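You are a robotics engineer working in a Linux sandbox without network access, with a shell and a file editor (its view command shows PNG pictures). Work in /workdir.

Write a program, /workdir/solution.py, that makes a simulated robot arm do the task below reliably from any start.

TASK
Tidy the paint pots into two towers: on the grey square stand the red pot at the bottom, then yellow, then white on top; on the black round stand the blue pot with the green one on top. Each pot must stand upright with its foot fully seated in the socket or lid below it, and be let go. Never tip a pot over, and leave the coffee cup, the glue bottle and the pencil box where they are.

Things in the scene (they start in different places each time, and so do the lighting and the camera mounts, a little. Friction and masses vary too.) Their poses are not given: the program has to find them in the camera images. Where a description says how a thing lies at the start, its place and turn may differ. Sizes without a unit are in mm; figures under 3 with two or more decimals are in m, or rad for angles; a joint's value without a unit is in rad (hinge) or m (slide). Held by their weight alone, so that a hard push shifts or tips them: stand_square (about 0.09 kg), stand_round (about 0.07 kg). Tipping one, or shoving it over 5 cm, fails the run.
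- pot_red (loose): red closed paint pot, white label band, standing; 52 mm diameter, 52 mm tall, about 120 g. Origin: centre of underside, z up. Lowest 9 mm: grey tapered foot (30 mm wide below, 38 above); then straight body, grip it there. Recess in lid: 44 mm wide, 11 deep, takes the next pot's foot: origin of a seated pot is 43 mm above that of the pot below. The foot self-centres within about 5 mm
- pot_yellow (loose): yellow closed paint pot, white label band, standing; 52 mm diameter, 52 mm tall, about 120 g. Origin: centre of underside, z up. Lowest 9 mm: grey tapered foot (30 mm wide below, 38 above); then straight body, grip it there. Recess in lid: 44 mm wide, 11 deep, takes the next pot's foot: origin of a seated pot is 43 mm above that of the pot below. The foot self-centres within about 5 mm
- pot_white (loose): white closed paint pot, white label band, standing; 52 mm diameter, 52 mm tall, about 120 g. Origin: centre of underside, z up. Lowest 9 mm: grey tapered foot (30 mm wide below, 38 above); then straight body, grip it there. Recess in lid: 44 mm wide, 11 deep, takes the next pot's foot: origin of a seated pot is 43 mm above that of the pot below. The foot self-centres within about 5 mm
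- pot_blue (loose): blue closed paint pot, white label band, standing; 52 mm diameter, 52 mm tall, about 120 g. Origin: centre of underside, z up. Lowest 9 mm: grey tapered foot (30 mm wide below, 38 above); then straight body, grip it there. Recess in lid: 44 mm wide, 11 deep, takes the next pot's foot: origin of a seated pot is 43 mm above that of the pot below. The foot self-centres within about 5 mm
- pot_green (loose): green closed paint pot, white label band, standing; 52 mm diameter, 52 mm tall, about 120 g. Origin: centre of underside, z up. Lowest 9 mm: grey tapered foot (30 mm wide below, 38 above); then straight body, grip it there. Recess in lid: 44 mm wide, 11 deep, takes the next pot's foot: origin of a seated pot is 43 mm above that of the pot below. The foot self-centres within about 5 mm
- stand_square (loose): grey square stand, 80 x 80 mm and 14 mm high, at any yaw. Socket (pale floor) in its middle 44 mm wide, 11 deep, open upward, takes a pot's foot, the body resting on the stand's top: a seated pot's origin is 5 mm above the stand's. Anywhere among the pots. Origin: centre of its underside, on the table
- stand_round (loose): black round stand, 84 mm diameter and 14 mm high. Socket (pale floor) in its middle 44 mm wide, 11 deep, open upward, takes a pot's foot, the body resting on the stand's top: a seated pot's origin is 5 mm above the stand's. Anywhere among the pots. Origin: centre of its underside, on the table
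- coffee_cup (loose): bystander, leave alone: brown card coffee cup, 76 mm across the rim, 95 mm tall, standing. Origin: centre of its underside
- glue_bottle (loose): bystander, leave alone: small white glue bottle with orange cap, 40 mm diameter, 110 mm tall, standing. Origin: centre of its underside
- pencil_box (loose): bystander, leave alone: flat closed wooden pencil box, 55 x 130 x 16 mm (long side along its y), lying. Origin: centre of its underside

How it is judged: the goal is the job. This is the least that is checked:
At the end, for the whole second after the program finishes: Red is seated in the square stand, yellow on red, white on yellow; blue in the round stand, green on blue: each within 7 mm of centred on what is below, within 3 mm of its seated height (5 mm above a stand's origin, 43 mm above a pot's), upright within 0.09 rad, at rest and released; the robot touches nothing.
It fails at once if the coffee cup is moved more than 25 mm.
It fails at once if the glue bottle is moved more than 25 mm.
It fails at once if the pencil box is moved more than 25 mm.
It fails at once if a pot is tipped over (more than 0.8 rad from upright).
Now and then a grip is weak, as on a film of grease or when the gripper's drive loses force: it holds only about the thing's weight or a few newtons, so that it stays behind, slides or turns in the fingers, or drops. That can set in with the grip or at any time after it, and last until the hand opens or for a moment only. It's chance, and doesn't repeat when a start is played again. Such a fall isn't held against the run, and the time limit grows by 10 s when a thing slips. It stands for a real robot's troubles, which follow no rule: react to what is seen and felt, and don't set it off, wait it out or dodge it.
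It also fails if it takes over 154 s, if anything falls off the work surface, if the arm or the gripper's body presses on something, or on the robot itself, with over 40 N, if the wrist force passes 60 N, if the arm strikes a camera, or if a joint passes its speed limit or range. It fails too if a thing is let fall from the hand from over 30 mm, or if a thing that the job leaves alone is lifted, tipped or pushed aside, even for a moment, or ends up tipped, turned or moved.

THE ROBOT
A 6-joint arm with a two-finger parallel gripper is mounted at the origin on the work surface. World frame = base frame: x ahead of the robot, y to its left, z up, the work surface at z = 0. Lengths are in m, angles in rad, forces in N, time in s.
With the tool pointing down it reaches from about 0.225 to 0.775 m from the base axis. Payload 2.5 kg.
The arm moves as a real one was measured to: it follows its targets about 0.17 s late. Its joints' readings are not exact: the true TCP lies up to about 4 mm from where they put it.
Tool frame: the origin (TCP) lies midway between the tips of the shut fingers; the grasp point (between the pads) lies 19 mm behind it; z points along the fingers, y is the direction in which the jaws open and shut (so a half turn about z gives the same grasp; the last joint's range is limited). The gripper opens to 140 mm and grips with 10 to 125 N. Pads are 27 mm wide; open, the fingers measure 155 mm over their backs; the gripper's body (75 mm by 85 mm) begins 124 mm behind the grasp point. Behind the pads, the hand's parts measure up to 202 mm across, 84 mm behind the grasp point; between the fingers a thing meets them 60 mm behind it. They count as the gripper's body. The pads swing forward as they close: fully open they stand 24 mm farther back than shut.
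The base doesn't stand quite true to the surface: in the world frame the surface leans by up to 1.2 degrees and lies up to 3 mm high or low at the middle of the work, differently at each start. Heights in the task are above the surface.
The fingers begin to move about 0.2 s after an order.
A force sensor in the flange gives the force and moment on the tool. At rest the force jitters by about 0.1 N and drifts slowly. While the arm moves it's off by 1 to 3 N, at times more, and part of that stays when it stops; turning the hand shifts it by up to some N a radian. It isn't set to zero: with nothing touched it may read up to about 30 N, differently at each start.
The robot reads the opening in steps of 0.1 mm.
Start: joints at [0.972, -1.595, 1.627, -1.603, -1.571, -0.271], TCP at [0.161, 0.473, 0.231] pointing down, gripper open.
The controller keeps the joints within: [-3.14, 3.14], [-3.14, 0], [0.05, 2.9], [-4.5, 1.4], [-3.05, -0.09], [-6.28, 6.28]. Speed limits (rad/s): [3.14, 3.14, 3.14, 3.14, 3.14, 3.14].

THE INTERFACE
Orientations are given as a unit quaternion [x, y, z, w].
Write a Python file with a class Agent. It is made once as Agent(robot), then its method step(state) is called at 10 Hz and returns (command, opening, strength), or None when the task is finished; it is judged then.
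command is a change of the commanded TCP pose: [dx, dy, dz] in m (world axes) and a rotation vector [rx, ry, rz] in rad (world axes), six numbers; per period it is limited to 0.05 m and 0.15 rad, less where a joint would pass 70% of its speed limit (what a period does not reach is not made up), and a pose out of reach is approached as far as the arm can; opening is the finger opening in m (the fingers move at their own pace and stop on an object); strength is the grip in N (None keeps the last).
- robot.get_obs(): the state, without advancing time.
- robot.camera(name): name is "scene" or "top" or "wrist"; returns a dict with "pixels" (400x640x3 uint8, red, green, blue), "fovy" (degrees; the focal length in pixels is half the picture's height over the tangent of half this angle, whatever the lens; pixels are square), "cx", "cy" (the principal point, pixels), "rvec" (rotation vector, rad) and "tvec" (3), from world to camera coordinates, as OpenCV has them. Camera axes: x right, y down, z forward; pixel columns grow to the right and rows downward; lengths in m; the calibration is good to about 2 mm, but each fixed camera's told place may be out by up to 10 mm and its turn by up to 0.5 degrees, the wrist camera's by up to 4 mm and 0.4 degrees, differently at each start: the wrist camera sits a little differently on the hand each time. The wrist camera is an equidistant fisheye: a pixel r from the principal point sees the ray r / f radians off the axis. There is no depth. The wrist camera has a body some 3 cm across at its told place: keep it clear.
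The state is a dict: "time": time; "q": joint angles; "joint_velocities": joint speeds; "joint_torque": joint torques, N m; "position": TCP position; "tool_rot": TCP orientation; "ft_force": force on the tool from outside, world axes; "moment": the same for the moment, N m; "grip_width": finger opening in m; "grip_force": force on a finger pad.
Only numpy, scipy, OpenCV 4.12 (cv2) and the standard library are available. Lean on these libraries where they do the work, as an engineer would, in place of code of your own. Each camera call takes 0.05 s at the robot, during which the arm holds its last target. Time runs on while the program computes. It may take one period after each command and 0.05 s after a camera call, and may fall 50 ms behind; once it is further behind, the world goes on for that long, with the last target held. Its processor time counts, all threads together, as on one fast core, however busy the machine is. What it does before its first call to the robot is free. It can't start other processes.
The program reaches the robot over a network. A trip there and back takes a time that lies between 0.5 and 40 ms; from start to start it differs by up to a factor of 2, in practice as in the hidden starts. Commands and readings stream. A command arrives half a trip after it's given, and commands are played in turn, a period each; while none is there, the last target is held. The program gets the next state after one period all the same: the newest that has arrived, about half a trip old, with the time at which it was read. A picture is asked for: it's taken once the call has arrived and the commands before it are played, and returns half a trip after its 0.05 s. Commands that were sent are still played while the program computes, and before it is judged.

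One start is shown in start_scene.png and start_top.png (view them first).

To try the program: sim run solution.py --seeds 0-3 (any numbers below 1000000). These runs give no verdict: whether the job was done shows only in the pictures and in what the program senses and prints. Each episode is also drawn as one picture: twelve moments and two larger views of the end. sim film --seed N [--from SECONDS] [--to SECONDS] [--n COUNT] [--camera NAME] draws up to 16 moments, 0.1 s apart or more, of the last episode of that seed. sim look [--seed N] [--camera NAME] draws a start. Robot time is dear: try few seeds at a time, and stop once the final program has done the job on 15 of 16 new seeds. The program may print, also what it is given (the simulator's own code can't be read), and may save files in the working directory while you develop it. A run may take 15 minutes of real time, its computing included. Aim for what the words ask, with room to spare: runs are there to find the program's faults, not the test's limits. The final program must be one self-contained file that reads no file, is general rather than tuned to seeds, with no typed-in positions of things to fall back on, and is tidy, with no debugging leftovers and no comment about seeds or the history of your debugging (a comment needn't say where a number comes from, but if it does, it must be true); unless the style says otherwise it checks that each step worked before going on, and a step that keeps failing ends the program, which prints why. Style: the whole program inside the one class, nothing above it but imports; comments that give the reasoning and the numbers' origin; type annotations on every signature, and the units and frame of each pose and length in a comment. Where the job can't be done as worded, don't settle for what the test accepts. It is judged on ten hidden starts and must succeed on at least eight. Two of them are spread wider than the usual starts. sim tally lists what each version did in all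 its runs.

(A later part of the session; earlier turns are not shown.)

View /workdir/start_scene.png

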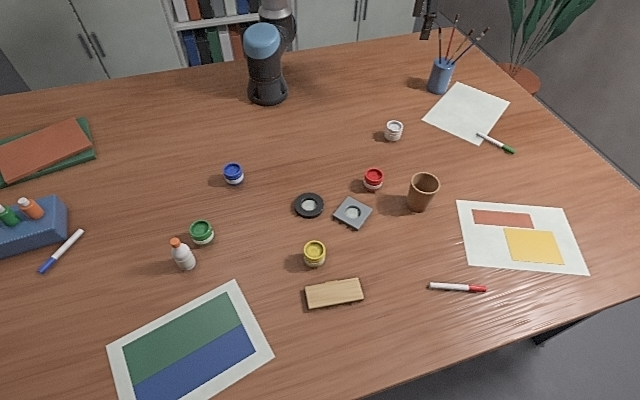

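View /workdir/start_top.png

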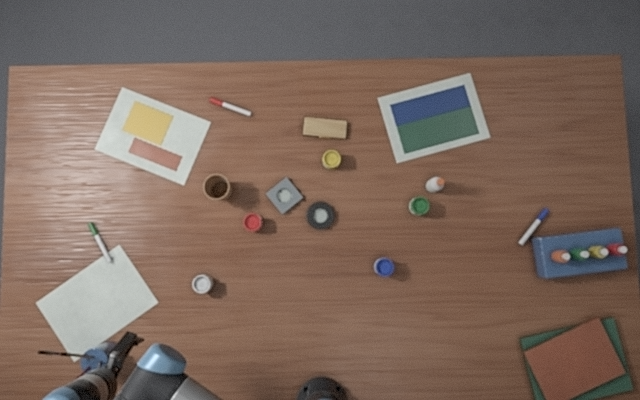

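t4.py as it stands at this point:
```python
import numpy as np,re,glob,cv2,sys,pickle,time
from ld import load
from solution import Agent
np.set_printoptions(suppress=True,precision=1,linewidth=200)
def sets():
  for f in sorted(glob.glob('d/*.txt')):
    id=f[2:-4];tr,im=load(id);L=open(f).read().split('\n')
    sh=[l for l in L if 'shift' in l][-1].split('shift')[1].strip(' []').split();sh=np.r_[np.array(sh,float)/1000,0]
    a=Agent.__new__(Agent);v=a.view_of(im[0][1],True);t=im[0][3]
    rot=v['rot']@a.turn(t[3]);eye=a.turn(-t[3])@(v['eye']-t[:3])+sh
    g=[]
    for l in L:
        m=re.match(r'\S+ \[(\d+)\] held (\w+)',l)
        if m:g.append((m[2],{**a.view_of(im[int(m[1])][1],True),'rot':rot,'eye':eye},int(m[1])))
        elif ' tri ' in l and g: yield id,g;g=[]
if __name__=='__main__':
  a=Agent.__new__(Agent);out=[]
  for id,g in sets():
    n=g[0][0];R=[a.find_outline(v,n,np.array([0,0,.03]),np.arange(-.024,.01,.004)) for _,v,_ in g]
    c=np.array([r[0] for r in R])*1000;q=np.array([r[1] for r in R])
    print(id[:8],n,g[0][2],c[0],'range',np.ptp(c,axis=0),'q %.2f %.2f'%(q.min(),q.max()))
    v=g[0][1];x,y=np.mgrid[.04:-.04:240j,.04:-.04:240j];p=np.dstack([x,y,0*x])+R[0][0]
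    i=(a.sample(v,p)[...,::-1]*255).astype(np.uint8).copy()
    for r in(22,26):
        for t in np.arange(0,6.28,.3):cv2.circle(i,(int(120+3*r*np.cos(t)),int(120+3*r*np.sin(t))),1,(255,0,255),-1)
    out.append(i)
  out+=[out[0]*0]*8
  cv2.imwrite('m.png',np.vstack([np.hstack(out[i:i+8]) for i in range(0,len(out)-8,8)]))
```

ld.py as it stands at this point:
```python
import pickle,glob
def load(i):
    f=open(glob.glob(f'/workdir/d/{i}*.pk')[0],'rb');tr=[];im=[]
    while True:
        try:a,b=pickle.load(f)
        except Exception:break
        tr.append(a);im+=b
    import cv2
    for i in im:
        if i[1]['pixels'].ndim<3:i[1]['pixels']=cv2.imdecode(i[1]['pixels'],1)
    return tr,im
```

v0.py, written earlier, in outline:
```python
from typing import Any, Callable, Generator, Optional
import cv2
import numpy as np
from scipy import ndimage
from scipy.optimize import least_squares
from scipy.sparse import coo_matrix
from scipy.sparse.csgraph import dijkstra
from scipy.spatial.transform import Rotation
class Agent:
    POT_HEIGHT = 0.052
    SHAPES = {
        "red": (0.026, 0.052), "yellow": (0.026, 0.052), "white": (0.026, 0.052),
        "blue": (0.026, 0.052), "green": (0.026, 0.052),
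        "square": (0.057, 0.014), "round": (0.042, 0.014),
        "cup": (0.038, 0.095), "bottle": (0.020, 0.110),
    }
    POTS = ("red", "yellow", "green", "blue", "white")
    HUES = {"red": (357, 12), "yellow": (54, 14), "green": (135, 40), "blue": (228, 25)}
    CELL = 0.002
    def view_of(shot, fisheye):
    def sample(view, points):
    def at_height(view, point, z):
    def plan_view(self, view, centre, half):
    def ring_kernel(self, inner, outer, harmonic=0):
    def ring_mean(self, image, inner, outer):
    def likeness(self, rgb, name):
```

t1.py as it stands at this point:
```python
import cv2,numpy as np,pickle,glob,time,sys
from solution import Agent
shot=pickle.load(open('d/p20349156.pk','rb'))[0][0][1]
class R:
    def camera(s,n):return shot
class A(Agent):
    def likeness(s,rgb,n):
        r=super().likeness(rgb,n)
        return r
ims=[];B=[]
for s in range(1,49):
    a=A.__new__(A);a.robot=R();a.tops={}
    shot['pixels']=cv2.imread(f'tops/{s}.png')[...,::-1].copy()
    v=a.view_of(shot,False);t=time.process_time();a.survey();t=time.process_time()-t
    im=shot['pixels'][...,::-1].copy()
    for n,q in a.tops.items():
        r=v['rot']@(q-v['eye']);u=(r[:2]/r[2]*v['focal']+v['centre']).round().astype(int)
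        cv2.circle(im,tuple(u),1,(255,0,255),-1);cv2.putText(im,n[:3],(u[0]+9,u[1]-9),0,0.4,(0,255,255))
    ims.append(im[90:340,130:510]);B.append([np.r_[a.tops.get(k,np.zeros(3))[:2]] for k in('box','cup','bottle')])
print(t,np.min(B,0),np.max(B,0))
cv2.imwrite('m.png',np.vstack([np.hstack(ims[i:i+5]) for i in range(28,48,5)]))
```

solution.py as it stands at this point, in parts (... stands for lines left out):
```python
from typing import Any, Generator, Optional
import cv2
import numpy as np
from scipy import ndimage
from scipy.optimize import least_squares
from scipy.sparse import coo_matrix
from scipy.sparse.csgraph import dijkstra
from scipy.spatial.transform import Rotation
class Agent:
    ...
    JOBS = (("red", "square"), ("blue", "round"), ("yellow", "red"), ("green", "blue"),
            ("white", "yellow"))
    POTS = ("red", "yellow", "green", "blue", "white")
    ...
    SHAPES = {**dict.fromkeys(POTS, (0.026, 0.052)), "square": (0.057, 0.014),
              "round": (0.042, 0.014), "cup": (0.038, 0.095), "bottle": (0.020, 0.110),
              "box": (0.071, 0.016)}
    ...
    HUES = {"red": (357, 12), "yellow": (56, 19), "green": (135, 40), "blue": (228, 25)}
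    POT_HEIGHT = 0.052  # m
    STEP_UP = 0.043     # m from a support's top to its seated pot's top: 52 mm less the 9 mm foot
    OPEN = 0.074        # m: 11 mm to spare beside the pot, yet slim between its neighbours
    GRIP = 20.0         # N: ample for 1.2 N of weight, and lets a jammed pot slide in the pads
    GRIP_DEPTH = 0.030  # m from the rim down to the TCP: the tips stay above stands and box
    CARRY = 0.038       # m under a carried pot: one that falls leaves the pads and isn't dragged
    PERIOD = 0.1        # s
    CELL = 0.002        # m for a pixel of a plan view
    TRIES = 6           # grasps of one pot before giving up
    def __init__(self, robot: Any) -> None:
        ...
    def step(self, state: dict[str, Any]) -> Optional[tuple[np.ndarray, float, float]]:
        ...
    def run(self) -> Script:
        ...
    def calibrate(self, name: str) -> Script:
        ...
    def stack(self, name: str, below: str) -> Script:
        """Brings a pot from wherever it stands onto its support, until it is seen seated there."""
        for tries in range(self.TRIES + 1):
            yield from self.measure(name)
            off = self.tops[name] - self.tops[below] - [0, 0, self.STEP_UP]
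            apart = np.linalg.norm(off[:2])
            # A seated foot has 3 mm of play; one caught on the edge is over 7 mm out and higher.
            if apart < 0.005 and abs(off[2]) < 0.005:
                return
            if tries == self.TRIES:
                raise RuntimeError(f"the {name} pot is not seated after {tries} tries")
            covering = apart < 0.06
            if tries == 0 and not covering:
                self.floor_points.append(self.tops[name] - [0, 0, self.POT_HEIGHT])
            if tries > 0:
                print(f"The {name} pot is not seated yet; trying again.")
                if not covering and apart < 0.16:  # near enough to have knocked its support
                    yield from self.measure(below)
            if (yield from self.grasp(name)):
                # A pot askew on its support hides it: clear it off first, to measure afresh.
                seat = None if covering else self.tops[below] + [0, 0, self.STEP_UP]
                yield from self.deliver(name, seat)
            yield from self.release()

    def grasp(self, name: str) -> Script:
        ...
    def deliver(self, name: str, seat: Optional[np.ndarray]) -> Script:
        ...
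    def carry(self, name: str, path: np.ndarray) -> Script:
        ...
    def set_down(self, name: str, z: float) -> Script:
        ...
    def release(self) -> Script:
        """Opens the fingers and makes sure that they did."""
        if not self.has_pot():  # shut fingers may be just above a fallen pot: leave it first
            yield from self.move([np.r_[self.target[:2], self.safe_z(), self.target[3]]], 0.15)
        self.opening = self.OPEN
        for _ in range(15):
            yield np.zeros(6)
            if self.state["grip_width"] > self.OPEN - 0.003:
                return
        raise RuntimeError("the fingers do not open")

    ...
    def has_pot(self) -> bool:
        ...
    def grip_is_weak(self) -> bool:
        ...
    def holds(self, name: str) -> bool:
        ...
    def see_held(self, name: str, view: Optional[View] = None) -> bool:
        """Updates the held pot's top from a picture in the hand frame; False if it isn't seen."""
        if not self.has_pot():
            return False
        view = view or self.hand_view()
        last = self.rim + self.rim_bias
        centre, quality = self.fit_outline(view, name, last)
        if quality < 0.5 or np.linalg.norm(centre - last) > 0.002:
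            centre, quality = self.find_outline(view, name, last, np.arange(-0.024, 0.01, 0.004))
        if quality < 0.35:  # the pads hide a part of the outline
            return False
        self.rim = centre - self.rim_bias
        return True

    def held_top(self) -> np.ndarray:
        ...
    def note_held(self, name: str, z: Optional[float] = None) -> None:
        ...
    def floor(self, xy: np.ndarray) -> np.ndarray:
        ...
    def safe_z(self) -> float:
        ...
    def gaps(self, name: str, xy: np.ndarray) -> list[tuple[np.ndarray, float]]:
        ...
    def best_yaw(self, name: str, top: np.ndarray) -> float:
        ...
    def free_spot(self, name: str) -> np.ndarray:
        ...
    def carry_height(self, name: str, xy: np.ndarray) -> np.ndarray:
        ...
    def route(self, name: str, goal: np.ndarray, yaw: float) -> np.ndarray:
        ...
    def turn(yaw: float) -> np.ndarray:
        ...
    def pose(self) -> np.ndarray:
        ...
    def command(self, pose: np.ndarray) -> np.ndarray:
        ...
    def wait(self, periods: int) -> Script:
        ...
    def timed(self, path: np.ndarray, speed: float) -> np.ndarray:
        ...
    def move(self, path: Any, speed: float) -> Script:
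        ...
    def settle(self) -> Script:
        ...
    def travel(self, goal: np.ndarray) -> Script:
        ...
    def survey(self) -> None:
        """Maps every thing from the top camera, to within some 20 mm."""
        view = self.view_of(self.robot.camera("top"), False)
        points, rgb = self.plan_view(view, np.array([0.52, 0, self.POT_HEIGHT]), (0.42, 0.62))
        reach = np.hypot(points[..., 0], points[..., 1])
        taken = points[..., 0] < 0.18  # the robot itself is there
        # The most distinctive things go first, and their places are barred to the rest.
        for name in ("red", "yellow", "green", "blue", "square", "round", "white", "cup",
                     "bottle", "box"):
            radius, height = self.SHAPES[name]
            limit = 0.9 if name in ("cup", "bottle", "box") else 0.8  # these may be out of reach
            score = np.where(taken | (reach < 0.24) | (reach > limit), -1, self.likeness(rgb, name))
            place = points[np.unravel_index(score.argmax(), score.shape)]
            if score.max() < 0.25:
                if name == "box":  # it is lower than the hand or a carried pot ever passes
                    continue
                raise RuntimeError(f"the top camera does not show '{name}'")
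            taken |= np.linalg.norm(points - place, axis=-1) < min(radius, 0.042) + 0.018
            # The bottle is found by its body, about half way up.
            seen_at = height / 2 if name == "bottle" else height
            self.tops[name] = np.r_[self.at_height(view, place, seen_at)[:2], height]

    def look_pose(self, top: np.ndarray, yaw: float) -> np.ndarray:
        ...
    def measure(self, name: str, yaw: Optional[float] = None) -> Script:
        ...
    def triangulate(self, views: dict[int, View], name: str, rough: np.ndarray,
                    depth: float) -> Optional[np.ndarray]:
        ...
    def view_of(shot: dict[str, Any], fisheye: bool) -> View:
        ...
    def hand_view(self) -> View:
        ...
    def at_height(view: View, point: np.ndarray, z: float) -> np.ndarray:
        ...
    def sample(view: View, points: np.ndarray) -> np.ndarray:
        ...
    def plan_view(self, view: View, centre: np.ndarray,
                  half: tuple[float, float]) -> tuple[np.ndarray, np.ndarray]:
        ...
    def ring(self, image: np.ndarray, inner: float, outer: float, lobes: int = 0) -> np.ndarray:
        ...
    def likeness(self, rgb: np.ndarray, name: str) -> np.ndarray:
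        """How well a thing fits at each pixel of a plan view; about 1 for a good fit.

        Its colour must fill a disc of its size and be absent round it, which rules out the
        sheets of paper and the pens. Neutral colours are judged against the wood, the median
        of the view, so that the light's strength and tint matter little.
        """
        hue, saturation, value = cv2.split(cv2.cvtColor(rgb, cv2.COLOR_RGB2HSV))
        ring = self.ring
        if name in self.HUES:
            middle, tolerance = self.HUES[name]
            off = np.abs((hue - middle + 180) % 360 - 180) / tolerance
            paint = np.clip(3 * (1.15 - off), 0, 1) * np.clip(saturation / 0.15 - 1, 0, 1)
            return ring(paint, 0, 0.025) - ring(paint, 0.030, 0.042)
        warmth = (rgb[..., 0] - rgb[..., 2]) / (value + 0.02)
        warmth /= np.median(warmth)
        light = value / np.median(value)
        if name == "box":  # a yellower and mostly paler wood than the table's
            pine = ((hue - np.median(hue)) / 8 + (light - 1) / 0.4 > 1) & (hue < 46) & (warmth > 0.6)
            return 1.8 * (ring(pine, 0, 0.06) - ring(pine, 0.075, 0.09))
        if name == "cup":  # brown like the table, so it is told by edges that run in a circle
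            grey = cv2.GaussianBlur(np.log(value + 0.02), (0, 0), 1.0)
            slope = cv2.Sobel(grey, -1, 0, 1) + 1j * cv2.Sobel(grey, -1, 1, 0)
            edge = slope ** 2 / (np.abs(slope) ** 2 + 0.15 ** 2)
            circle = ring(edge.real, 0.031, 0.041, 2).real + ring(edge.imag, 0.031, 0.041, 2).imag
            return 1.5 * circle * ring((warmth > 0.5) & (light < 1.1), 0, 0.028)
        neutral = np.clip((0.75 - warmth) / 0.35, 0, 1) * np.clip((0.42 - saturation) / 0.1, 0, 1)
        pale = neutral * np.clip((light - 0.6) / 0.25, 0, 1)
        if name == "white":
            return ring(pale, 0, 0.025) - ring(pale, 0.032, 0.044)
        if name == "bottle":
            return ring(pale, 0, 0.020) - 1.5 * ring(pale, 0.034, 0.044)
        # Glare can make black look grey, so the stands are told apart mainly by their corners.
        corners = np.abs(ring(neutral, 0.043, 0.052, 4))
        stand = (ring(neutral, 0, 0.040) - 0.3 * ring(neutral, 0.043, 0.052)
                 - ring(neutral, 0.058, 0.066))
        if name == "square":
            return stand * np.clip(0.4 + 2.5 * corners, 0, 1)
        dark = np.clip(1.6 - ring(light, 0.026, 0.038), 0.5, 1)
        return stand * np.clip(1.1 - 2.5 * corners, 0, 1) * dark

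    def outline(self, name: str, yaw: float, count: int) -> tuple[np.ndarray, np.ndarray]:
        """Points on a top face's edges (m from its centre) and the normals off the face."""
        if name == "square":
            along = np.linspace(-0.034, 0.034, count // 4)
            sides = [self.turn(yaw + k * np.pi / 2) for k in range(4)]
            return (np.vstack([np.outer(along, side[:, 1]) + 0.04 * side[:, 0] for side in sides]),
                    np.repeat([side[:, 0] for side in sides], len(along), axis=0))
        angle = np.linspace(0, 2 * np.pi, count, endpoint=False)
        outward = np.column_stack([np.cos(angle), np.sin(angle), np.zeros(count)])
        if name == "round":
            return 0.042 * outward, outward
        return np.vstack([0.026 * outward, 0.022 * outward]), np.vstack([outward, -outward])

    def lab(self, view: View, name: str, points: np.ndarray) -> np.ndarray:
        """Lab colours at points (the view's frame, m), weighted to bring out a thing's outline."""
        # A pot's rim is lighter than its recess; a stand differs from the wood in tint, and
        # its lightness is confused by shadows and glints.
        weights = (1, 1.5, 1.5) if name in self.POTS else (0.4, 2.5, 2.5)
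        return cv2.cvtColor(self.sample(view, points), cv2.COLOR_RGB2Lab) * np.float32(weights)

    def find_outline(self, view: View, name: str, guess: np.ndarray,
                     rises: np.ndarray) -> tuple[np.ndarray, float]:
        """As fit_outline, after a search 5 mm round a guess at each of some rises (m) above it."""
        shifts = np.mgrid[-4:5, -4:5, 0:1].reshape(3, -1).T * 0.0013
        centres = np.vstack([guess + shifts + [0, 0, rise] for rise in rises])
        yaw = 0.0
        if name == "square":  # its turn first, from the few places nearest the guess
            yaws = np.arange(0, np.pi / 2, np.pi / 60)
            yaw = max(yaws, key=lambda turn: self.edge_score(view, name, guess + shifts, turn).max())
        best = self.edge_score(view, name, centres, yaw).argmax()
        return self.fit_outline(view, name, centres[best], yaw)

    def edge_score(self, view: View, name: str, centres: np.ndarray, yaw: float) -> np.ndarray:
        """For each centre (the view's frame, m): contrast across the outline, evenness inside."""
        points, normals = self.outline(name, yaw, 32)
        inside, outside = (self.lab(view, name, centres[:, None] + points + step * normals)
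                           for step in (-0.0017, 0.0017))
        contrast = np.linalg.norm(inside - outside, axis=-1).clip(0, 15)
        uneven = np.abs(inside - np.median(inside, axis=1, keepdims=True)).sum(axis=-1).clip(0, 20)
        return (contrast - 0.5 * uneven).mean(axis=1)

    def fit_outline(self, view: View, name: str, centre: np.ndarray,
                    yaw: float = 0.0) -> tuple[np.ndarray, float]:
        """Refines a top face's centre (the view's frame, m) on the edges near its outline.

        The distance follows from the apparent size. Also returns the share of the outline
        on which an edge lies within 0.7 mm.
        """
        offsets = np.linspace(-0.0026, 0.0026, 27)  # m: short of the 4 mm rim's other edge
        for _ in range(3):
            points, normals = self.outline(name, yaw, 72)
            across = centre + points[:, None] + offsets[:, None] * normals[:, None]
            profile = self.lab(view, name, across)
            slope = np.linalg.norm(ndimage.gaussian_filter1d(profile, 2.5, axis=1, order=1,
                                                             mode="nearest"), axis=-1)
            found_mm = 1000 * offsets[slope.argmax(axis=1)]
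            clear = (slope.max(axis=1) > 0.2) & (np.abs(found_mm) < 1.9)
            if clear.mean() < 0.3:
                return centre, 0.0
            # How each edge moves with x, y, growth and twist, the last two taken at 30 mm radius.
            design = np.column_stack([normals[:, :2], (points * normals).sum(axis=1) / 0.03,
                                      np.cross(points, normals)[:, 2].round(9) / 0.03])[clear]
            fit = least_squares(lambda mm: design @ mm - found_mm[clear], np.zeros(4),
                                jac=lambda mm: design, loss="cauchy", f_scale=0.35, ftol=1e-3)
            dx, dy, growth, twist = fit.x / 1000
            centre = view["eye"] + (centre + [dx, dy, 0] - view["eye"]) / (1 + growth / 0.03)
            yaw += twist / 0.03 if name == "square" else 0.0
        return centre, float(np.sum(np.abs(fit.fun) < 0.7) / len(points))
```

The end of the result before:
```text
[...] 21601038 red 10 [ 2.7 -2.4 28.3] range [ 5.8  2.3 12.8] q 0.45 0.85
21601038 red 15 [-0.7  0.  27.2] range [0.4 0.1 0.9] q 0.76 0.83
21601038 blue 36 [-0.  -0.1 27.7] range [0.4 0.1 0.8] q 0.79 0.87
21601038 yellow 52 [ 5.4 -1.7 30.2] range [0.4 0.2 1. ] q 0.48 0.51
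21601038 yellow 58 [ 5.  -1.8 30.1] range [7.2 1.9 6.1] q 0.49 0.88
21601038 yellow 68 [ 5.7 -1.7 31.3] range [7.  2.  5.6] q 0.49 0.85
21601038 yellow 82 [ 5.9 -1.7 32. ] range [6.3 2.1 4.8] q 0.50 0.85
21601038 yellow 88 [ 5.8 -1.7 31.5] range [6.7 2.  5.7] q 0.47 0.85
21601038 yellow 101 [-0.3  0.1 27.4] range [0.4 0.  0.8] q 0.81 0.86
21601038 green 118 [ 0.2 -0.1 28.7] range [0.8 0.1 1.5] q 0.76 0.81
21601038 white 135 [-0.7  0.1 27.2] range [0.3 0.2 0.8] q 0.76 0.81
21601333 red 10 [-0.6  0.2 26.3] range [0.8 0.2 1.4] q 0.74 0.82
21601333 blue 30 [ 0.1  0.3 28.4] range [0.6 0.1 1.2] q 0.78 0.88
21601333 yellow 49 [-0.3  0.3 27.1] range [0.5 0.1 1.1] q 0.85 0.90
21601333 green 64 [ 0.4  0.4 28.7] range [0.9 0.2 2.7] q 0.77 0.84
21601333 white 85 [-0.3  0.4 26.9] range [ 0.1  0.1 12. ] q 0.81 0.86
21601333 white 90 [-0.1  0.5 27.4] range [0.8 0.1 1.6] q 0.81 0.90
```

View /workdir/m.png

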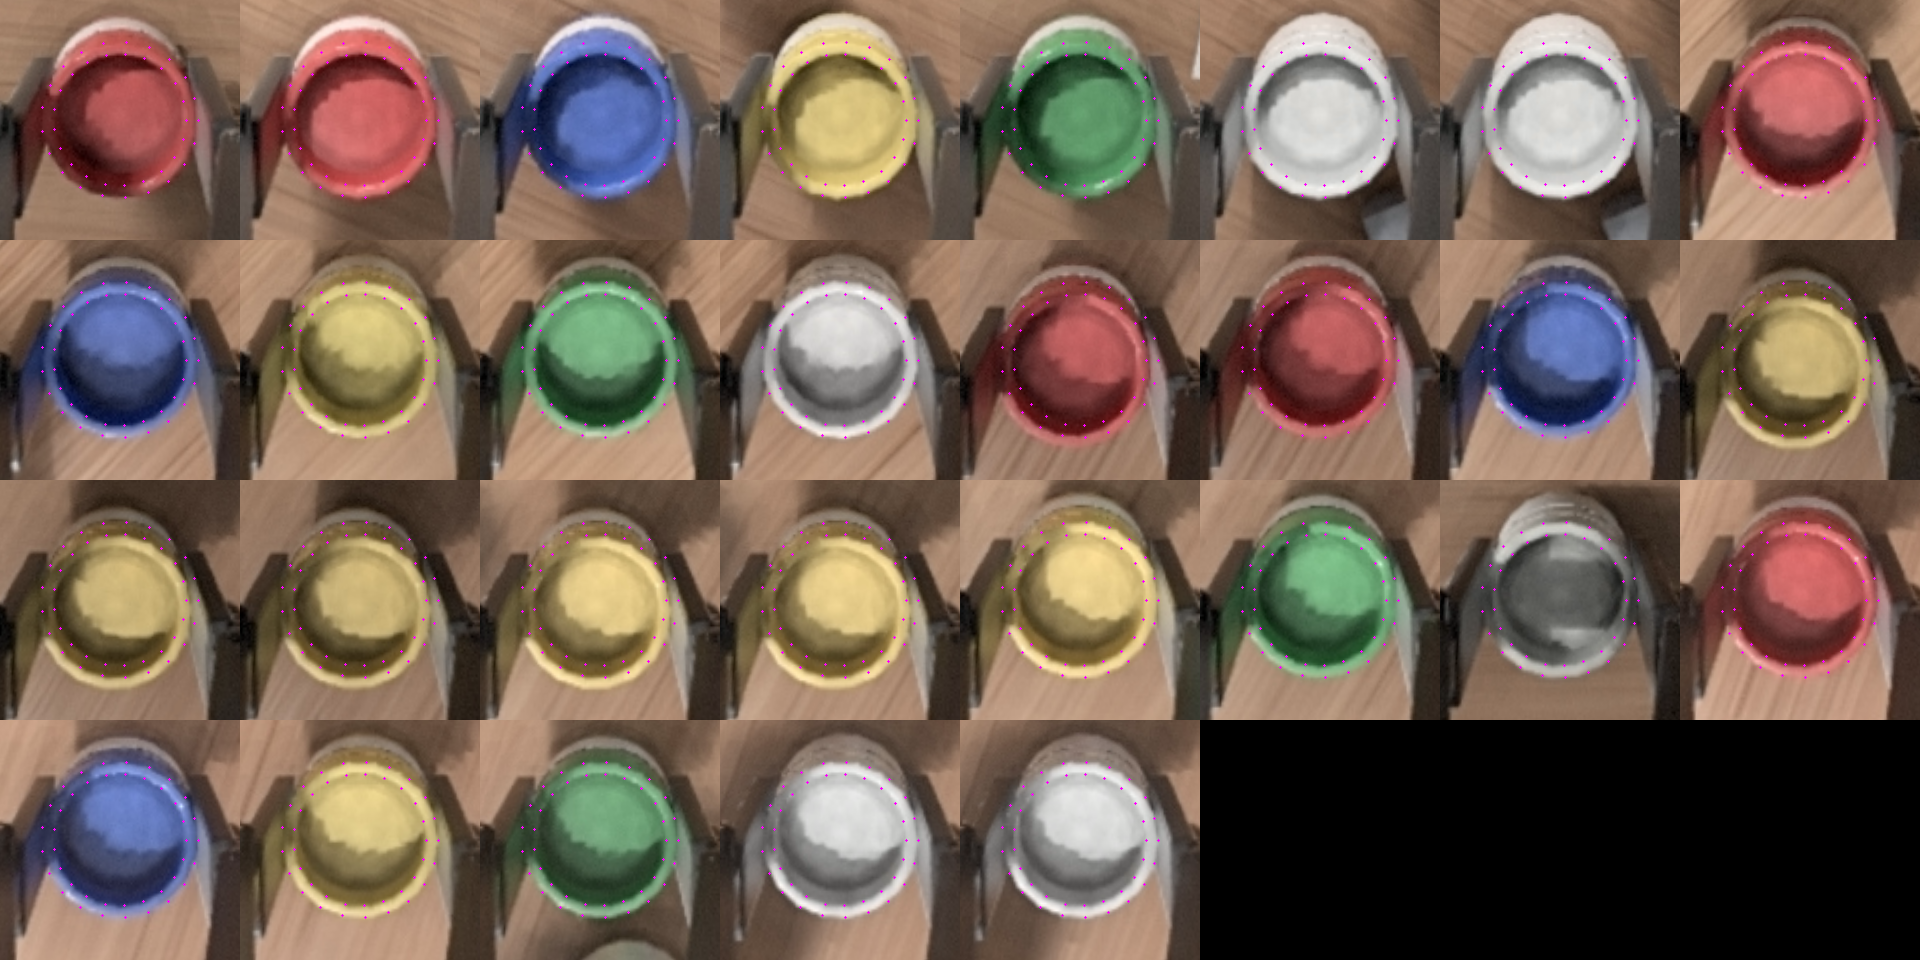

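```bash
cd /workdir; python3 - <<'E'
s=open('solution.py').read()
s=s[:s.index('    def outline(')]+'''    def outline(self, name: str, yaw: float, count: int) -> tuple[np.ndarray, np.ndarray]:
        """Points on a top face's edges (m from its centre) and the normals off the face."""
        if name == "square":
            along = np.linspace(-0.034, 0.034, count // 4)
            sides = [self.turn(yaw + k * np.pi / 2) for k in range(4)]
            return (np.vstack([np.outer(along, side[:, 1]) + 0.04 * side[:, 0] for side in sides]),
                    np.repeat([side[:, 0] for side in sides], len(along), axis=0))
        angle = np.linspace(0, 2 * np.pi, count, endpoint=False)
        outward = np.column_stack([np.cos(angle), np.sin(angle), np.zeros(count)])
        if name == "round":
            return 0.042 * outward, outward
        return np.vstack([0.026 * outward, 0.022 * outward]), np.vstack([outward, -outward])

    def lab(self, view: View, name: str, points: np.ndarray) -> np.ndarray:
        """Lab colours at points (the view's frame, m), weighted to bring out a thing's outline."""
        # A pot's rim is lighter than its recess; a stand differs from the wood in tint, and
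        # its lightness is confused by shadows and glints.
        weights = (1, 1.5, 1.5) if name in self.POTS else (0.4, 2.5, 2.5)
        return cv2.cvtColor(self.sample(view, points), cv2.COLOR_RGB2Lab) * np.float32(weights)

    @staticmethod
    def strength(change: np.ndarray, points: np.ndarray, normals: np.ndarray) -> np.ndarray:
        """Edge strength from Lab changes [..., point, 3] along an outline's normals.

        Any change marks an outer edge; only a darkening marks the edge of a recess.
        """
        recess = (points * normals).sum(axis=1) < 0
        return np.where(recess, -change[..., 0], np.linalg.norm(change, axis=-1))

    def find_outline(self, view: View, name: str, guess: np.ndarray,
                     rises: np.ndarray) -> tuple[np.ndarray, float]:
        """As fit_outline, after a search 5 mm round a guess at each of some rises (m) above it."""
        shifts = np.mgrid[-4:5, -4:5, 0:1].reshape(3, -1).T * 0.0013
        centres = np.vstack([guess + shifts + [0, 0, rise] for rise in rises])
        yaw = 0.0
        if name == "square":  # its turn first, at the guessed height alone
            yaw = max(np.arange(0, np.pi / 2, np.pi / 60),
                      key=lambda turn: self.edge_score(view, name, guess + shifts, turn).max())
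        score = self.edge_score(view, name, centres, yaw)
        # Shadows and the label draw arcs of their own, so three distinct places are tried.
        sights = np.array([self.at_height(view, centre, guess[2]) for centre in centres])
        fits = []
        for _ in range(3):
            best = score.argmax()
            fits.append(self.fit_outline(view, name, centres[best], yaw))
            score[np.linalg.norm(sights - sights[best], axis=1) < 0.002] = -np.inf
        return max(fits, key=lambda fit: fit[1])

    def edge_score(self, view: View, name: str, centres: np.ndarray, yaw: float) -> np.ndarray:
        """The mean contrast across the outline, for each of some centres (the view's frame, m)."""
        points, normals = self.outline(name, yaw, 32)
        inside, outside = (self.lab(view, name, centres[:, None] + points + step * normals)
                           for step in (-0.0015, 0.0015))
        return self.strength(outside - inside, points, normals).clip(-10, 15).mean(axis=1)

    def fit_outline(self, view: View, name: str, centre: np.ndarray,
                    yaw: float = 0.0) -> tuple[np.ndarray, float]:
        """Refines a top face's centre (the view's frame, m) on the edges near its outline.

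        The distance follows from the apparent size. Also returns the share of the outline
        on which an edge lies within 0.7 mm.
        """
        offsets = np.linspace(-0.0026, 0.0026, 27)  # m: short of the 4 mm rim's other edge
        for _ in range(3):
            points, normals = self.outline(name, yaw, 72)
            if name not in self.POTS:  # a stand's side is like its top: its foot meets the wood
                side_seen = ((view["eye"] - centre - points) * normals).sum(axis=1) > 0
                points[side_seen, 2] = -self.SHAPES[name][1]
            profile = self.lab(view, name, centre + points + offsets[:, None, None] * normals)
            change = ndimage.gaussian_filter1d(profile, 2.5, axis=0, order=1, mode="nearest")
            slope = self.strength(change, points, normals)
            found_mm = 1000 * offsets[slope.argmax(axis=0)]
            clear = (slope.max(axis=0) > 0.2) & (np.abs(found_mm) < 1.9)
            if clear.mean() < 0.3:
                return centre, 0.0
            # How each edge moves with x, y, growth and twist, the last two taken at 30 mm radius.
            design = np.column_stack([normals[:, :2], (points * normals).sum(axis=1) / 0.03,
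                                      np.cross(points, normals)[:, 2] / 0.03])
            design = design[clear, :4 if name == "square" else 3]
            fit = least_squares(lambda mm: design @ mm - found_mm[clear], np.zeros(design.shape[1]),
                                jac=lambda mm: design, loss="cauchy", f_scale=0.35, ftol=1e-3)
            dx, dy, growth, *twist = fit.x / 1000
            centre = view["eye"] + (centre + [dx, dy, 0] - view["eye"]) / (1 + growth / 0.03)
            yaw += sum(twist) / 0.03
        return centre, float(np.sum(np.abs(fit.fun) < 0.7) / len(points))
'''
open('solution.py','w').write(s)
E
time python3 t4.py; cat > t5.py <<'E'
import numpy as np,re,glob
from ld import load
from solution import Agent
np.set_printoptions(suppress=True,precision=1,linewidth=200)
class A(Agent):
    def find_outline(s,*a):
        r=super().find_outline(*a);s.q.append((round(r[0][2]*1000,1).item(),round(r[1],2)));return r
a=A.__new__(A)
for f in sorted(glob.glob('d/*.txt')):
    tr,im=load(f[2:-4]);print(f)
    for l in open(f):
        m=re.match(r'\S+ \[(\d+)\] tri (\w+) \[(.*?)\].*shift \[(.*)\]',l)
        if not m: continue
        i=int(m[1]);g=np.array(m[3].split(),float)/1000;sh=np.r_[np.array(m[4].split(),float)/1000,0];vs=[]
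        for j in(i-1,i):
            v=a.view_of(im[j][1],True);v['eye']+=a.turn(im[j][3][3])@sh;vs.append(v)
        vs.sort(key=lambda v:np.linalg.norm((v['eye']-g)[:2]));a.q=[]
        t=a.triangulate(vs,m[2],g+[.002,-.001,.003],.016)
        if m[2] in('round','square') or t is None or abs(t-g).max()>.001 or min(q for _,q in a.q)<.7:print(' ',m[2],g*1000,None if t is None else (t-g)*1000,a.q)
E
python3 t5.py
```

```text
21600824 red 10 [-1.1  0.8 26.6] range [0.2 0.1 0.5] q 0.68 0.74
21600824 red 23 [-1.6  0.8 25.6] range [0.3 0.1 0.8] q 0.78 0.82
21600824 blue 39 [-2.3  0.8 27.6] range [0.3 0.1 0.7] q 0.70 0.78
21600824 yellow 57 [-1.8  0.9 25.4] range [0.3 0.1 0.5] q 0.67 0.81
21600824 green 77 [-1.6  0.8 26.6] range [0.3 0.2 0.7] q 0.64 0.72
21600824 white 96 [-0.9  0.8 27.6] range [ 0.7  0.1 11.9] q 0.87 0.96
21600824 white 103 [-0.9  0.7 26.8] range [0.1 0.1 0.6] q 0.85 0.90
21600988 red 10 [ 0.2  0.2 29.3] range [0.4 0.2 0.8] q 0.79 0.94
21600988 blue 29 [ 0.3  0.1 29.8] range [0.3 0.1 0.9] q 0.85 0.93
21600988 yellow 49 [-0.5  0.3 28. ] range [0.4 0.3 0.8] q 0.87 1.00
21600988 green 75 [ 0.4  0.1 29.3] range [0.3 0.1 0.7] q 0.88 0.97
21600988 white 93 [-0.   0.1 28.6] range [0.1 0.1 0.2] q 0.92 0.98
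21601038 red 10 [-0.5  0.1 28.4] range [ 2.7  0.2 12.9] q 0.78 0.85
21601038 red 15 [-0.7  0.  27.3] range [0.4 0.2 0.9] q 0.77 0.87
21601038 blue 36 [ 0.  -0.1 27.9] range [0.3 0.1 0.7] q 0.82 0.90
21601038 yellow 52 [-0.6  0.1 26. ] range [0.2 0.1 0.4] q 0.90 0.92
21601038 yellow 58 [-0.3  0.1 27. ] range [0.3 0.1 0.6] q 0.86 0.90
21601038 yellow 68 [-0.5  0.2 26.5] range [0.3 0.2 0.6] q 0.83 0.90
21601038 yellow 82 [-0.2  0.2 27.5] range [0.3 0.1 0.5] q 0.84 0.85
21601038 yellow 88 [-0.3  0.2 26.9] range [0.4 0.1 1. ] q 0.82 0.89
21601038 yellow 101 [-0.2  0.2 27.6] range [0.5 0.1 1.1] q 0.81 0.87
21601038 green 118 [ 0.2 -0.1 28.6] range [0.7 0.1 1.4] q 0.79 0.85
21601038 white 135 [-0.8  0.1 27.1] range [0.3 0.3 0.7] q 0.74 0.80
21601333 red 10 [-0.4  0.2 26.6] range [0.5 0.1 1.1] q 0.77 0.87
21601333 blue 30 [ 0.1  0.3 28.4] range [0.5 0.1 1. ] q 0.81 0.90
21601333 yellow 49 [-0.2  0.3 27.3] range [0.4 0.1 0.8] q 0.88 0.92
21601333 green 64 [ 0.2  0.3 28.4] range [0.9 0.2 2.5] q 0.79 0.86
21601333 white 85 [-0.3  0.4 26.8] range [ 0.1  0.1 11.6] q 0.85 0.88
21601333 white 90 [-0.3  0.4 26.8] range [0.6 0.1 1.2] q 0.79 0.90
d/21600824_19083.txt
  square [457.2 213.6  14.7] [ 0.  -0.   1.3] [(20.4, 0.94), (20.4, 0.9)]
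  square [455.5 207.3  14.4] [-0.1  0.2  3.1] [(19.8, 0.9), (19.4, 0.86)]
  round [537.7  37.5   8.9] [ 0.1 -0.2  2.8] [(11.9, 0.72), (5.9, 0.6)]
  square [455.  211.1  14.1] [-0.   0.   1.6] [(18.9, 0.96), (19.0, 0.85)]
d/21600988_19084.txt
  square [631.2 253.   18.3] [ 0.1 -0.   2. ] [(24.5, 0.94), (24.4, 0.94)]
  square [628.1 253.4  20. ] [-0.1  0.1  2. ] [(24.2, 0.92), (23.5, 0.94)]
  round [458.5  46.6  18.1] [-0.3  0.2  0.6] [(16.3, 0.75), (17.0, 0.58)]
d/21601038_19079.txt
  round [608.2  75.9  10.6] [-0.1  0.3  4.3] [(12.6, 0.69), (11.3, 0.65)]
  round [607.7  76.7  13. ] [-0.  -0.   3.3] [(7.8, 0.62), (10.5, 0.64)]
  square [ 593.7 -122.1   11.9] [-0.1 -0.   2.2] [(16.7, 0.88), (17.0, 0.81)]
d/21601333_19082.txt
  square [619.1 -26.9  13.4] [-0.   0.   2.4] [(18.2, 0.9), (19.0, 0.92)]
  square [618.3 -27.3  13.6] [ 0.  -0.   2.5] [(17.9, 0.93), (18.1, 0.9)]
  round [ 539.4 -206.4   14.9] [0.1 0.7 2.1] [(10.1, 0.72), (4.1, 0.56)]

real	0m37.849s
user	0m36.874s
sys	0m0.576s
```

```bash
cd /workdir; python3 - <<'E'
s=open('solution.py').read()
i=s.index("            if name not in self.POTS:  # a stand's side");j=s.index("            profile = self.lab(view, name, centre + points")
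s=s[:i]+s[j:]
s=s.replace("if apart < 0.005 and abs(off[2]) < 0.005:","if apart < 0.005 and abs(off[2]) < 0.0065:").replace("over 7 mm out and higher.","7 mm out and 9 mm high.")
open('solution.py','w').write(s)
E
cat > t6.py <<'E'
import numpy as np,re,glob,cv2
from ld import load
from solution import Agent
a=Agent.__new__(Agent);out=[]
for f in sorted(glob.glob('d/*.txt')):
    tr,im=load(f[2:-4])
    for l in open(f):
        m=re.match(r'\S+ \[(\d+)\] tri (round) \[(.*?)\].*shift \[(.*)\]',l)
        if not m: continue
        i=int(m[1]);g=np.array(m[3].split(),float)/1000
        v=min([a.view_of(im[j][1],True) for j in(i-1,i)],key=lambda v:np.linalg.norm((v['eye']-g)[:2]))
        c,q=a.find_outline(v,'round',g,np.array([0.]))
        p,n=a.outline('round',0,720);o=np.linspace(-.006,.006,120)
        out.append(a.sample(v,c+p+o[:,None,None]*n)[...,::-1]*255)
cv2.imwrite('m.png',np.vstack(out))
E
python3 t6.py
```

View /workdir/m.png

```text
[ WARN:0@4.145] global loadsave.cpp:1063 imwrite_ Unsupported depth image for selected encoder is fallbacked to CV_8U.
```

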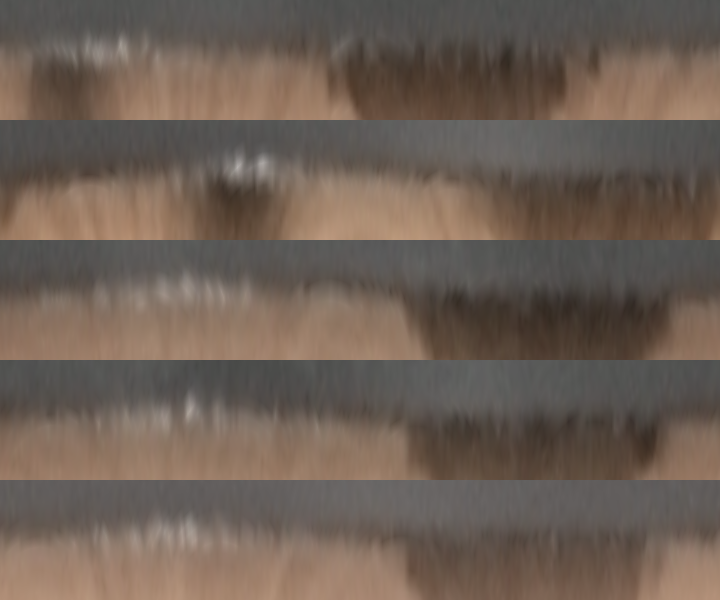

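```bash
cd /workdir; python3 - <<'E'
s=open('solution.py').read()
s=s.replace("""        on which an edge lies within 0.7 mm.
""","""        on which an edge was found close to the fit.
""").replace("""        return centre, float(np.sum(np.abs(fit.fun) < 0.7) / len(points))""","""        close_mm = 0.7 if name in self.POTS else 1.2  # a stand's edges are softer
        return centre, float(np.sum(np.abs(fit.fun) < close_mm) / len(points))""")
i=s.index("        warmth /= np.median(warmth)");j=s.index("    def outline(")
s=s[:i]+'''        warmth /= np.percentile(warmth, 65)
        light = value / np.median(value[warmth > 0.7])
        if name == "box":  # a yellower and mostly paler wood than the table's
            pine = (hue - np.median(hue)) / 8 + (light - 1) / 0.4 > 1
            pine &= (hue < 46) & (warmth > 0.6)
            return 1.8 * (ring(pine, 0, 0.06) - ring(pine, 0.075, 0.09))
        if name == "cup":  # brown like the table, so its rim has to tell
            brown = (warmth > 0.5) & (light < 1.1)
            return self.roundness(value, 0.031, 0.041) * ring(brown, 0, 0.028)
        neutral = np.clip((0.75 - warmth) / 0.35, 0, 1) * np.clip((0.42 - saturation) / 0.1, 0, 1)
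        pale = neutral * np.clip((light - 0.6) / 0.25, 0, 1)
        if name == "bottle":  # its orange cap sets it apart from the white pot
            orange = np.clip((warmth * light - 1) / 0.4, 0, 1) * (hue > 8) * (hue < 36)
            cap = ndimage.maximum_filter(ring(orange, 0, 0.006), 17)
            return (ring(pale, 0, 0.020) - ring(pale, 0.034, 0.044)) * (0.4 + 0.6 * cap)
        if name == "white":  # against white paper only its rim shows
            disc = ring(pale, 0, 0.025) - 0.5 * ring(pale, 0.032, 0.044)
            return disc * (0.4 + 0.6 * self.roundness(value, 0.018, 0.029))
        # Glare can make black look grey, so the stands are told apart mainly by their corners.
        grey = neutral * np.clip((1.6 - light) / 0.3, 0, 1)
        corners = np.abs(ring(grey, 0.043, 0.052, 4))
        stand = (0.4 * ring(neutral, 0, 0.024) + 0.6 * ring(grey, 0.024, 0.040)
                 - 0.3 * ring(grey, 0.043, 0.052) - ring(grey, 0.058, 0.066))
        if name == "square":
            return stand * np.clip(0.4 + 2.5 * corners, 0, 1)
        dark = np.clip(1.6 - ring(light, 0.026, 0.038), 0.5, 1)
        return stand * np.clip(1.1 - 2.5 * corners, 0, 1) * dark

    def roundness(self, value: np.ndarray, inner: float, outer: float) -> np.ndarray:
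        """How well the edges in a ring (radii in m) round each pixel run in a circle; about 0 to 1."""
        grey = cv2.GaussianBlur(np.log(value + 0.02), (0, 0), 1.0)
        slope = cv2.Sobel(grey, -1, 0, 1) + 1j * cv2.Sobel(grey, -1, 1, 0)
        edge = slope ** 2 / (np.abs(slope) ** 2 + 0.15 ** 2)  # squared, so that sign doesn't count
        return 1.25 * (self.ring(edge.real, inner, outer, 2).real
                       + self.ring(edge.imag, inner, outer, 2).imag)

'''+s[j:]
s=s.replace("""against the wood, the median
        of the view, so that""","""against the wood, which fills
        most of the view, so that""")
s=s.replace('''"round", "white", "cup",
                     "bottle", "box")''','''"round", "cup", "bottle",
                     "white", "box")''')
s=s.replace('''        if not self.has_pot():  # shut fingers may be just above a fallen pot: leave it first
            yield from self.move([np.r_[self.target[:2], self.safe_z(), self.target[3]]], 0.15)
''','''        if not self.has_pot():
            yield from self.wait(3)
            if self.state["grip_width"] < 0.003:  # shut, perhaps in a fallen pot's recess: leave it
                yield from self.move([np.r_[self.target[:2], self.safe_z(), self.target[3]]], 0.15)
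''')
open('solution.py','w').write(s)
E
cat > t7.py <<'E'
import cv2,numpy as np,pickle,sys
import v0
from solution import Agent
from multiprocessing import Pool
cv2.setNumThreads(1)
shot=pickle.load(open('d/p20349156.pk','rb'))[0][0][1]
class R:
    def camera(s,n):return shot
class A(Agent):
    def likeness(s,rgb,n):
        r=super().likeness(rgb,n);s.sc[n]=r;return r
def sv():
    a=A.__new__(A);a.robot=R();a.tops={};a.sc={}
    try:a.survey()
    except RuntimeError as e:print(e)
    return a
def one(s):
    im=cv2.imread(f'tops/{s}.png')[...,::-1].copy();shot['pixels']=im
    o=v0.Agent.__new__(v0.Agent);v=o.view_of(shot,False);ref=o.survey(v,np.array([.5,0,.052]))
    a=sv();res={};bad=[]
    p,_=a.plan_view(v,np.array([.52,0,.052]),(.42,.62));rr=np.hypot(p[...,0],p[...,1])
    for n in ref:
        if np.linalg.norm((a.tops[n]-ref[n][0])[:2])>.008:bad.append((s,n))
        d=np.linalg.norm(p-ref[n][3],axis=-1);res[n]=(a.sc[n][d<.02].max(),a.sc[n][(d>.05)&(rr<.8)&(rr>.24)&(p[...,0]>.18)].max())
    for n in ('white','square','round','bottle'):  # a sheet of paper slid under half of the thing
        r=v['rot']@(ref[n][3]-v['eye']);u=(r[:2]/r[2]*v['focal']+v['centre'])
        f=im.astype(float);paper=np.median(f[300:325,85:110].reshape(-1,3),0);wood=np.median(f[300:370,200:480].reshape(-1,3),0)
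        w=((f[...,0]-f[...,2])/f.max(2).clip(1))/((wood[0]-wood[2])/wood[0]);hue=cv2.cvtColor(im,cv2.COLOR_RGB2HSV)[...,0]*2
        y,x=np.mgrid[:400,:640];m=(x<u[0]+3)&(x>u[0]-60)&(abs(y-u[1])<35)&(w>.55)&(hue>8)&(hue<38)
        for k in ref:
            r=v['rot']@(ref[k][3]-v['eye']);uu=(r[:2]/r[2]*v['focal']+v['centre']);m&=np.hypot(x-uu[0],y-uu[1])>(14 if k=='cup' else 9)
        m=cv2.GaussianBlur(m.astype(float),(0,0),.7)[...,None]
        shot['pixels']=(f*(1-m)+m*paper*(f.mean(2,keepdims=True)/wood.mean()).clip(0,1)).clip(0,255).astype(np.uint8);b=sv()
        bad+=[(s,'paper under '+n,k) for k in ref if k not in b.tops or np.linalg.norm((b.tops[k]-ref[k][0])[:2])>.02]
    return res,bad
if __name__=='__main__':
    O=Pool(4).map(one,range(1,49))
    for n in O[0][0]:
        v=np.array([o[0][n] for o in O]);print(n,v[:,0].min().round(2),v[:,1].max().round(2),(v[:,0]-v[:,1]).min().round(2))
    print(sum([o[1] for o in O],[]))
E
python3 t7.py
```

```text
red 0.81 0.09 0.8
yellow 0.89 0.37 0.61
green 0.68 0.43 0.37
blue 0.8 0.74 0.12
square 0.76 0.53 0.35
round 0.84 0.68 0.24
white 0.8 0.75 0.09
cup 0.92 0.59 0.38
bottle 0.41 0.45 0.01
[(1, 'paper under square', 'square'), (1, 'paper under round', 'round'), (1, 'paper under round', 'white'), (1, 'paper under bottle', 'bottle'), (2, 'paper under square', 'square'), (2, 'paper under bottle', 'square'), (2, 'paper under bottle', 'bottle'), (3, 'paper under bottle', 'bottle'), (4, 'paper under square', 'square'), (4, 'paper under bottle', 'bottle'), (5, 'paper under square', 'square'), (5, 'paper under square', 'round'), (5, 'paper under square', 'white'), (5, 'paper under bottle', 'bottle'), (6, 'bottle'), (6, 'paper under white', 'bottle'), (6, 'paper under square', 'square'), (6, 'paper under square', 'round'), (6, 'paper under square', 'bottle'), (6, 'paper under round', 'round'), (6, 'paper under round', 'bottle'), (6, 'paper under bottle', 'bottle'), (7, 'paper under square', 'square'), (7, 'paper under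 square', 'round'), (7, 'paper under bottle', 'bottle'), (8, 'paper under bottle', 'bottle'), (9, 'paper under bottle', 'white'), (9, 'paper under bottle', 'bottle'), (10, 'paper under square', 'square'), (10, 'paper under bottle', 'bottle'), (11, 'paper under square', 'square'), (11, 'paper under square', 'round'), (11, 'paper under bottle', 'white'), (11, 'paper under bottle', 'bottle'), (12, 'bottle'), (12, 'paper under square', 'square'), (12, 'paper under square', 'round'), (12, 'paper under round', 'round'), (12, 'paper under bottle', 'square'), (12, 'paper under bottle', 'round'), (12, 'paper under bottle', 'bottle'), (13, 'paper under white', 'square'), (13, 'paper under square', 'square'), (13, 'paper under round', 'round'), (13, 'paper under round', 'white'), (13, 'paper under bottle', 'white'), (13, 'paper under bottle', 'bottle'), (14, 'paper under white', 'round'), (14, 'paper under round', 'round'), (14, 'paper under bottle', 'bottle'), (15, 'paper under white', 'square'), (15, 'paper under square', 'square'), (15, 'paper under round', 'round'), (15, 'paper under bottle', 'round'), (15, 'paper under bottle', 'bottle'), (16, 'paper under square', 'square'), (16, 'paper under square', 'round'), (16, 'paper under square', 'white'), (16, 'paper under round', 'round'), (16, 'paper under round', 'white'), (16, 'paper under bottle', 'white'), (16, 'paper under bottle', 'bottle'), (17, 'paper under square', 'white'), (17, 'paper under bottle', 'bottle'), (18, 'paper under square', 'square'), (18, 'paper under round', 'round'), (18, 'paper under round', 'white'), (18, 'paper under bottle', 'square'), (18, 'paper under bottle', 'bottle'), (19, 'paper under square', 'square'), (19, 'paper under square', 'round'), (19, 'paper under round', 'round'), (19, 'paper under bottle', 'white'), (19, 'paper under bottle', 'bottle'), (20, 'bottle'), (20, 'paper under bottle', 'bottle'), (21, 'paper under round', 'round'), (21, 'paper under bottle', 'white'), (21, 'paper under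 bottle', 'bottle'), (22, 'paper under square', 'square'), (22, 'paper under square', 'round'), (22, 'paper under square', 'white'), (22, 'paper under round', 'round'), (22, 'paper under round', 'white'), (22, 'paper under bottle', 'bottle'), (23, 'paper under bottle', 'bottle'), (24, 'paper under bottle', 'white'), (24, 'paper under bottle', 'bottle'), (25, 'paper under white', 'round'), (25, 'paper under square', 'square'), (25, 'paper under round', 'round'), (25, 'paper under round', 'white'), (25, 'paper under bottle', 'square'), (25, 'paper under bottle', 'white'), (25, 'paper under bottle', 'bottle'), (26, 'paper under white', 'round'), (26, 'paper under round', 'round'), (26, 'paper under bottle', 'round'), (26, 'paper under bottle', 'bottle'), (27, 'paper under white', 'bottle'), (27, 'paper under bottle', 'bottle'), (28, 'paper under bottle', 'bottle'), (29, 'paper under square', 'square'), (29, 'paper under square', 'round'), (29, 'paper under square', 'white'), (29, 'paper under bottle', 'square'), (29, 'paper under bottle', 'round'), (29, 'paper under bottle', 'white'), (29, 'paper under bottle', 'bottle'), (30, 'paper under white', 'round'), (30, 'paper under square', 'square'), (30, 'paper under round', 'round'), (30, 'paper under bottle', 'white'), (30, 'paper under bottle', 'bottle'), (31, 'paper under bottle', 'bottle'), (32, 'paper under square', 'square'), (32, 'paper under bottle', 'bottle'), (33, 'paper under bottle', 'white'), (33, 'paper under bottle', 'bottle'), (34, 'paper under round', 'round'), (34, 'paper under bottle', 'bottle'), (35, 'paper under square', 'square'), (35, 'paper under square', 'round'), (35, 'paper under round', 'round'), (35, 'paper under bottle', 'bottle'), (36, 'paper under bottle', 'white'), (36, 'paper under bottle', 'bottle'), (37, 'paper under square', 'square'), (37, 'paper under square', 'round'), (37, 'paper under square', 'white'), (37, 'paper under round', 'square'), (37, 'paper under round', 'round'), (37, 'paper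 under bottle', 'bottle'), (38, 'paper under square', 'square'), (38, 'paper under round', 'round'), (38, 'paper under bottle', 'white'), (38, 'paper under bottle', 'bottle'), (39, 'paper under square', 'square'), (39, 'paper under square', 'round'), (39, 'paper under round', 'round'), (39, 'paper under bottle', 'white'), (39, 'paper under bottle', 'bottle'), (40, 'paper under square', 'square'), (40, 'paper under square', 'round'), (40, 'paper under bottle', 'square'), (40, 'paper under bottle', 'round'), (40, 'paper under bottle', 'bottle'), (41, 'paper under square', 'square'), (41, 'paper under round', 'round'), (41, 'paper under round', 'white'), (41, 'paper under round', 'bottle'), (41, 'paper under bottle', 'bottle'), (42, 'bottle'), (42, 'paper under square', 'square'), (42, 'paper under round', 'round'), (42, 'paper under bottle', 'round'), (42, 'paper under bottle', 'white'), (42, 'paper under bottle', 'bottle'), (43, 'paper under square', 'square'), (43, 'paper under bottle', 'square'), (43, 'paper under bottle', 'white'), (43, 'paper under bottle', 'bottle'), (44, 'paper under bottle', 'bottle'), (45, 'paper under square', 'square'), (45, 'paper under square', 'round'), (45, 'paper under bottle', 'square'), (45, 'paper under bottle', 'round'), (45, 'paper under bottle', 'white'), (45, 'paper under bottle', 'bottle'), (46, 'paper under bottle', 'bottle'), (47, 'paper under bottle', 'bottle'), (48, 'paper under square', 'square'), (48, 'paper under square', 'round'), (48, 'paper under square', 'white'), (48, 'paper under bottle', 'white'), (48, 'paper under bottle', 'bottle')]
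```

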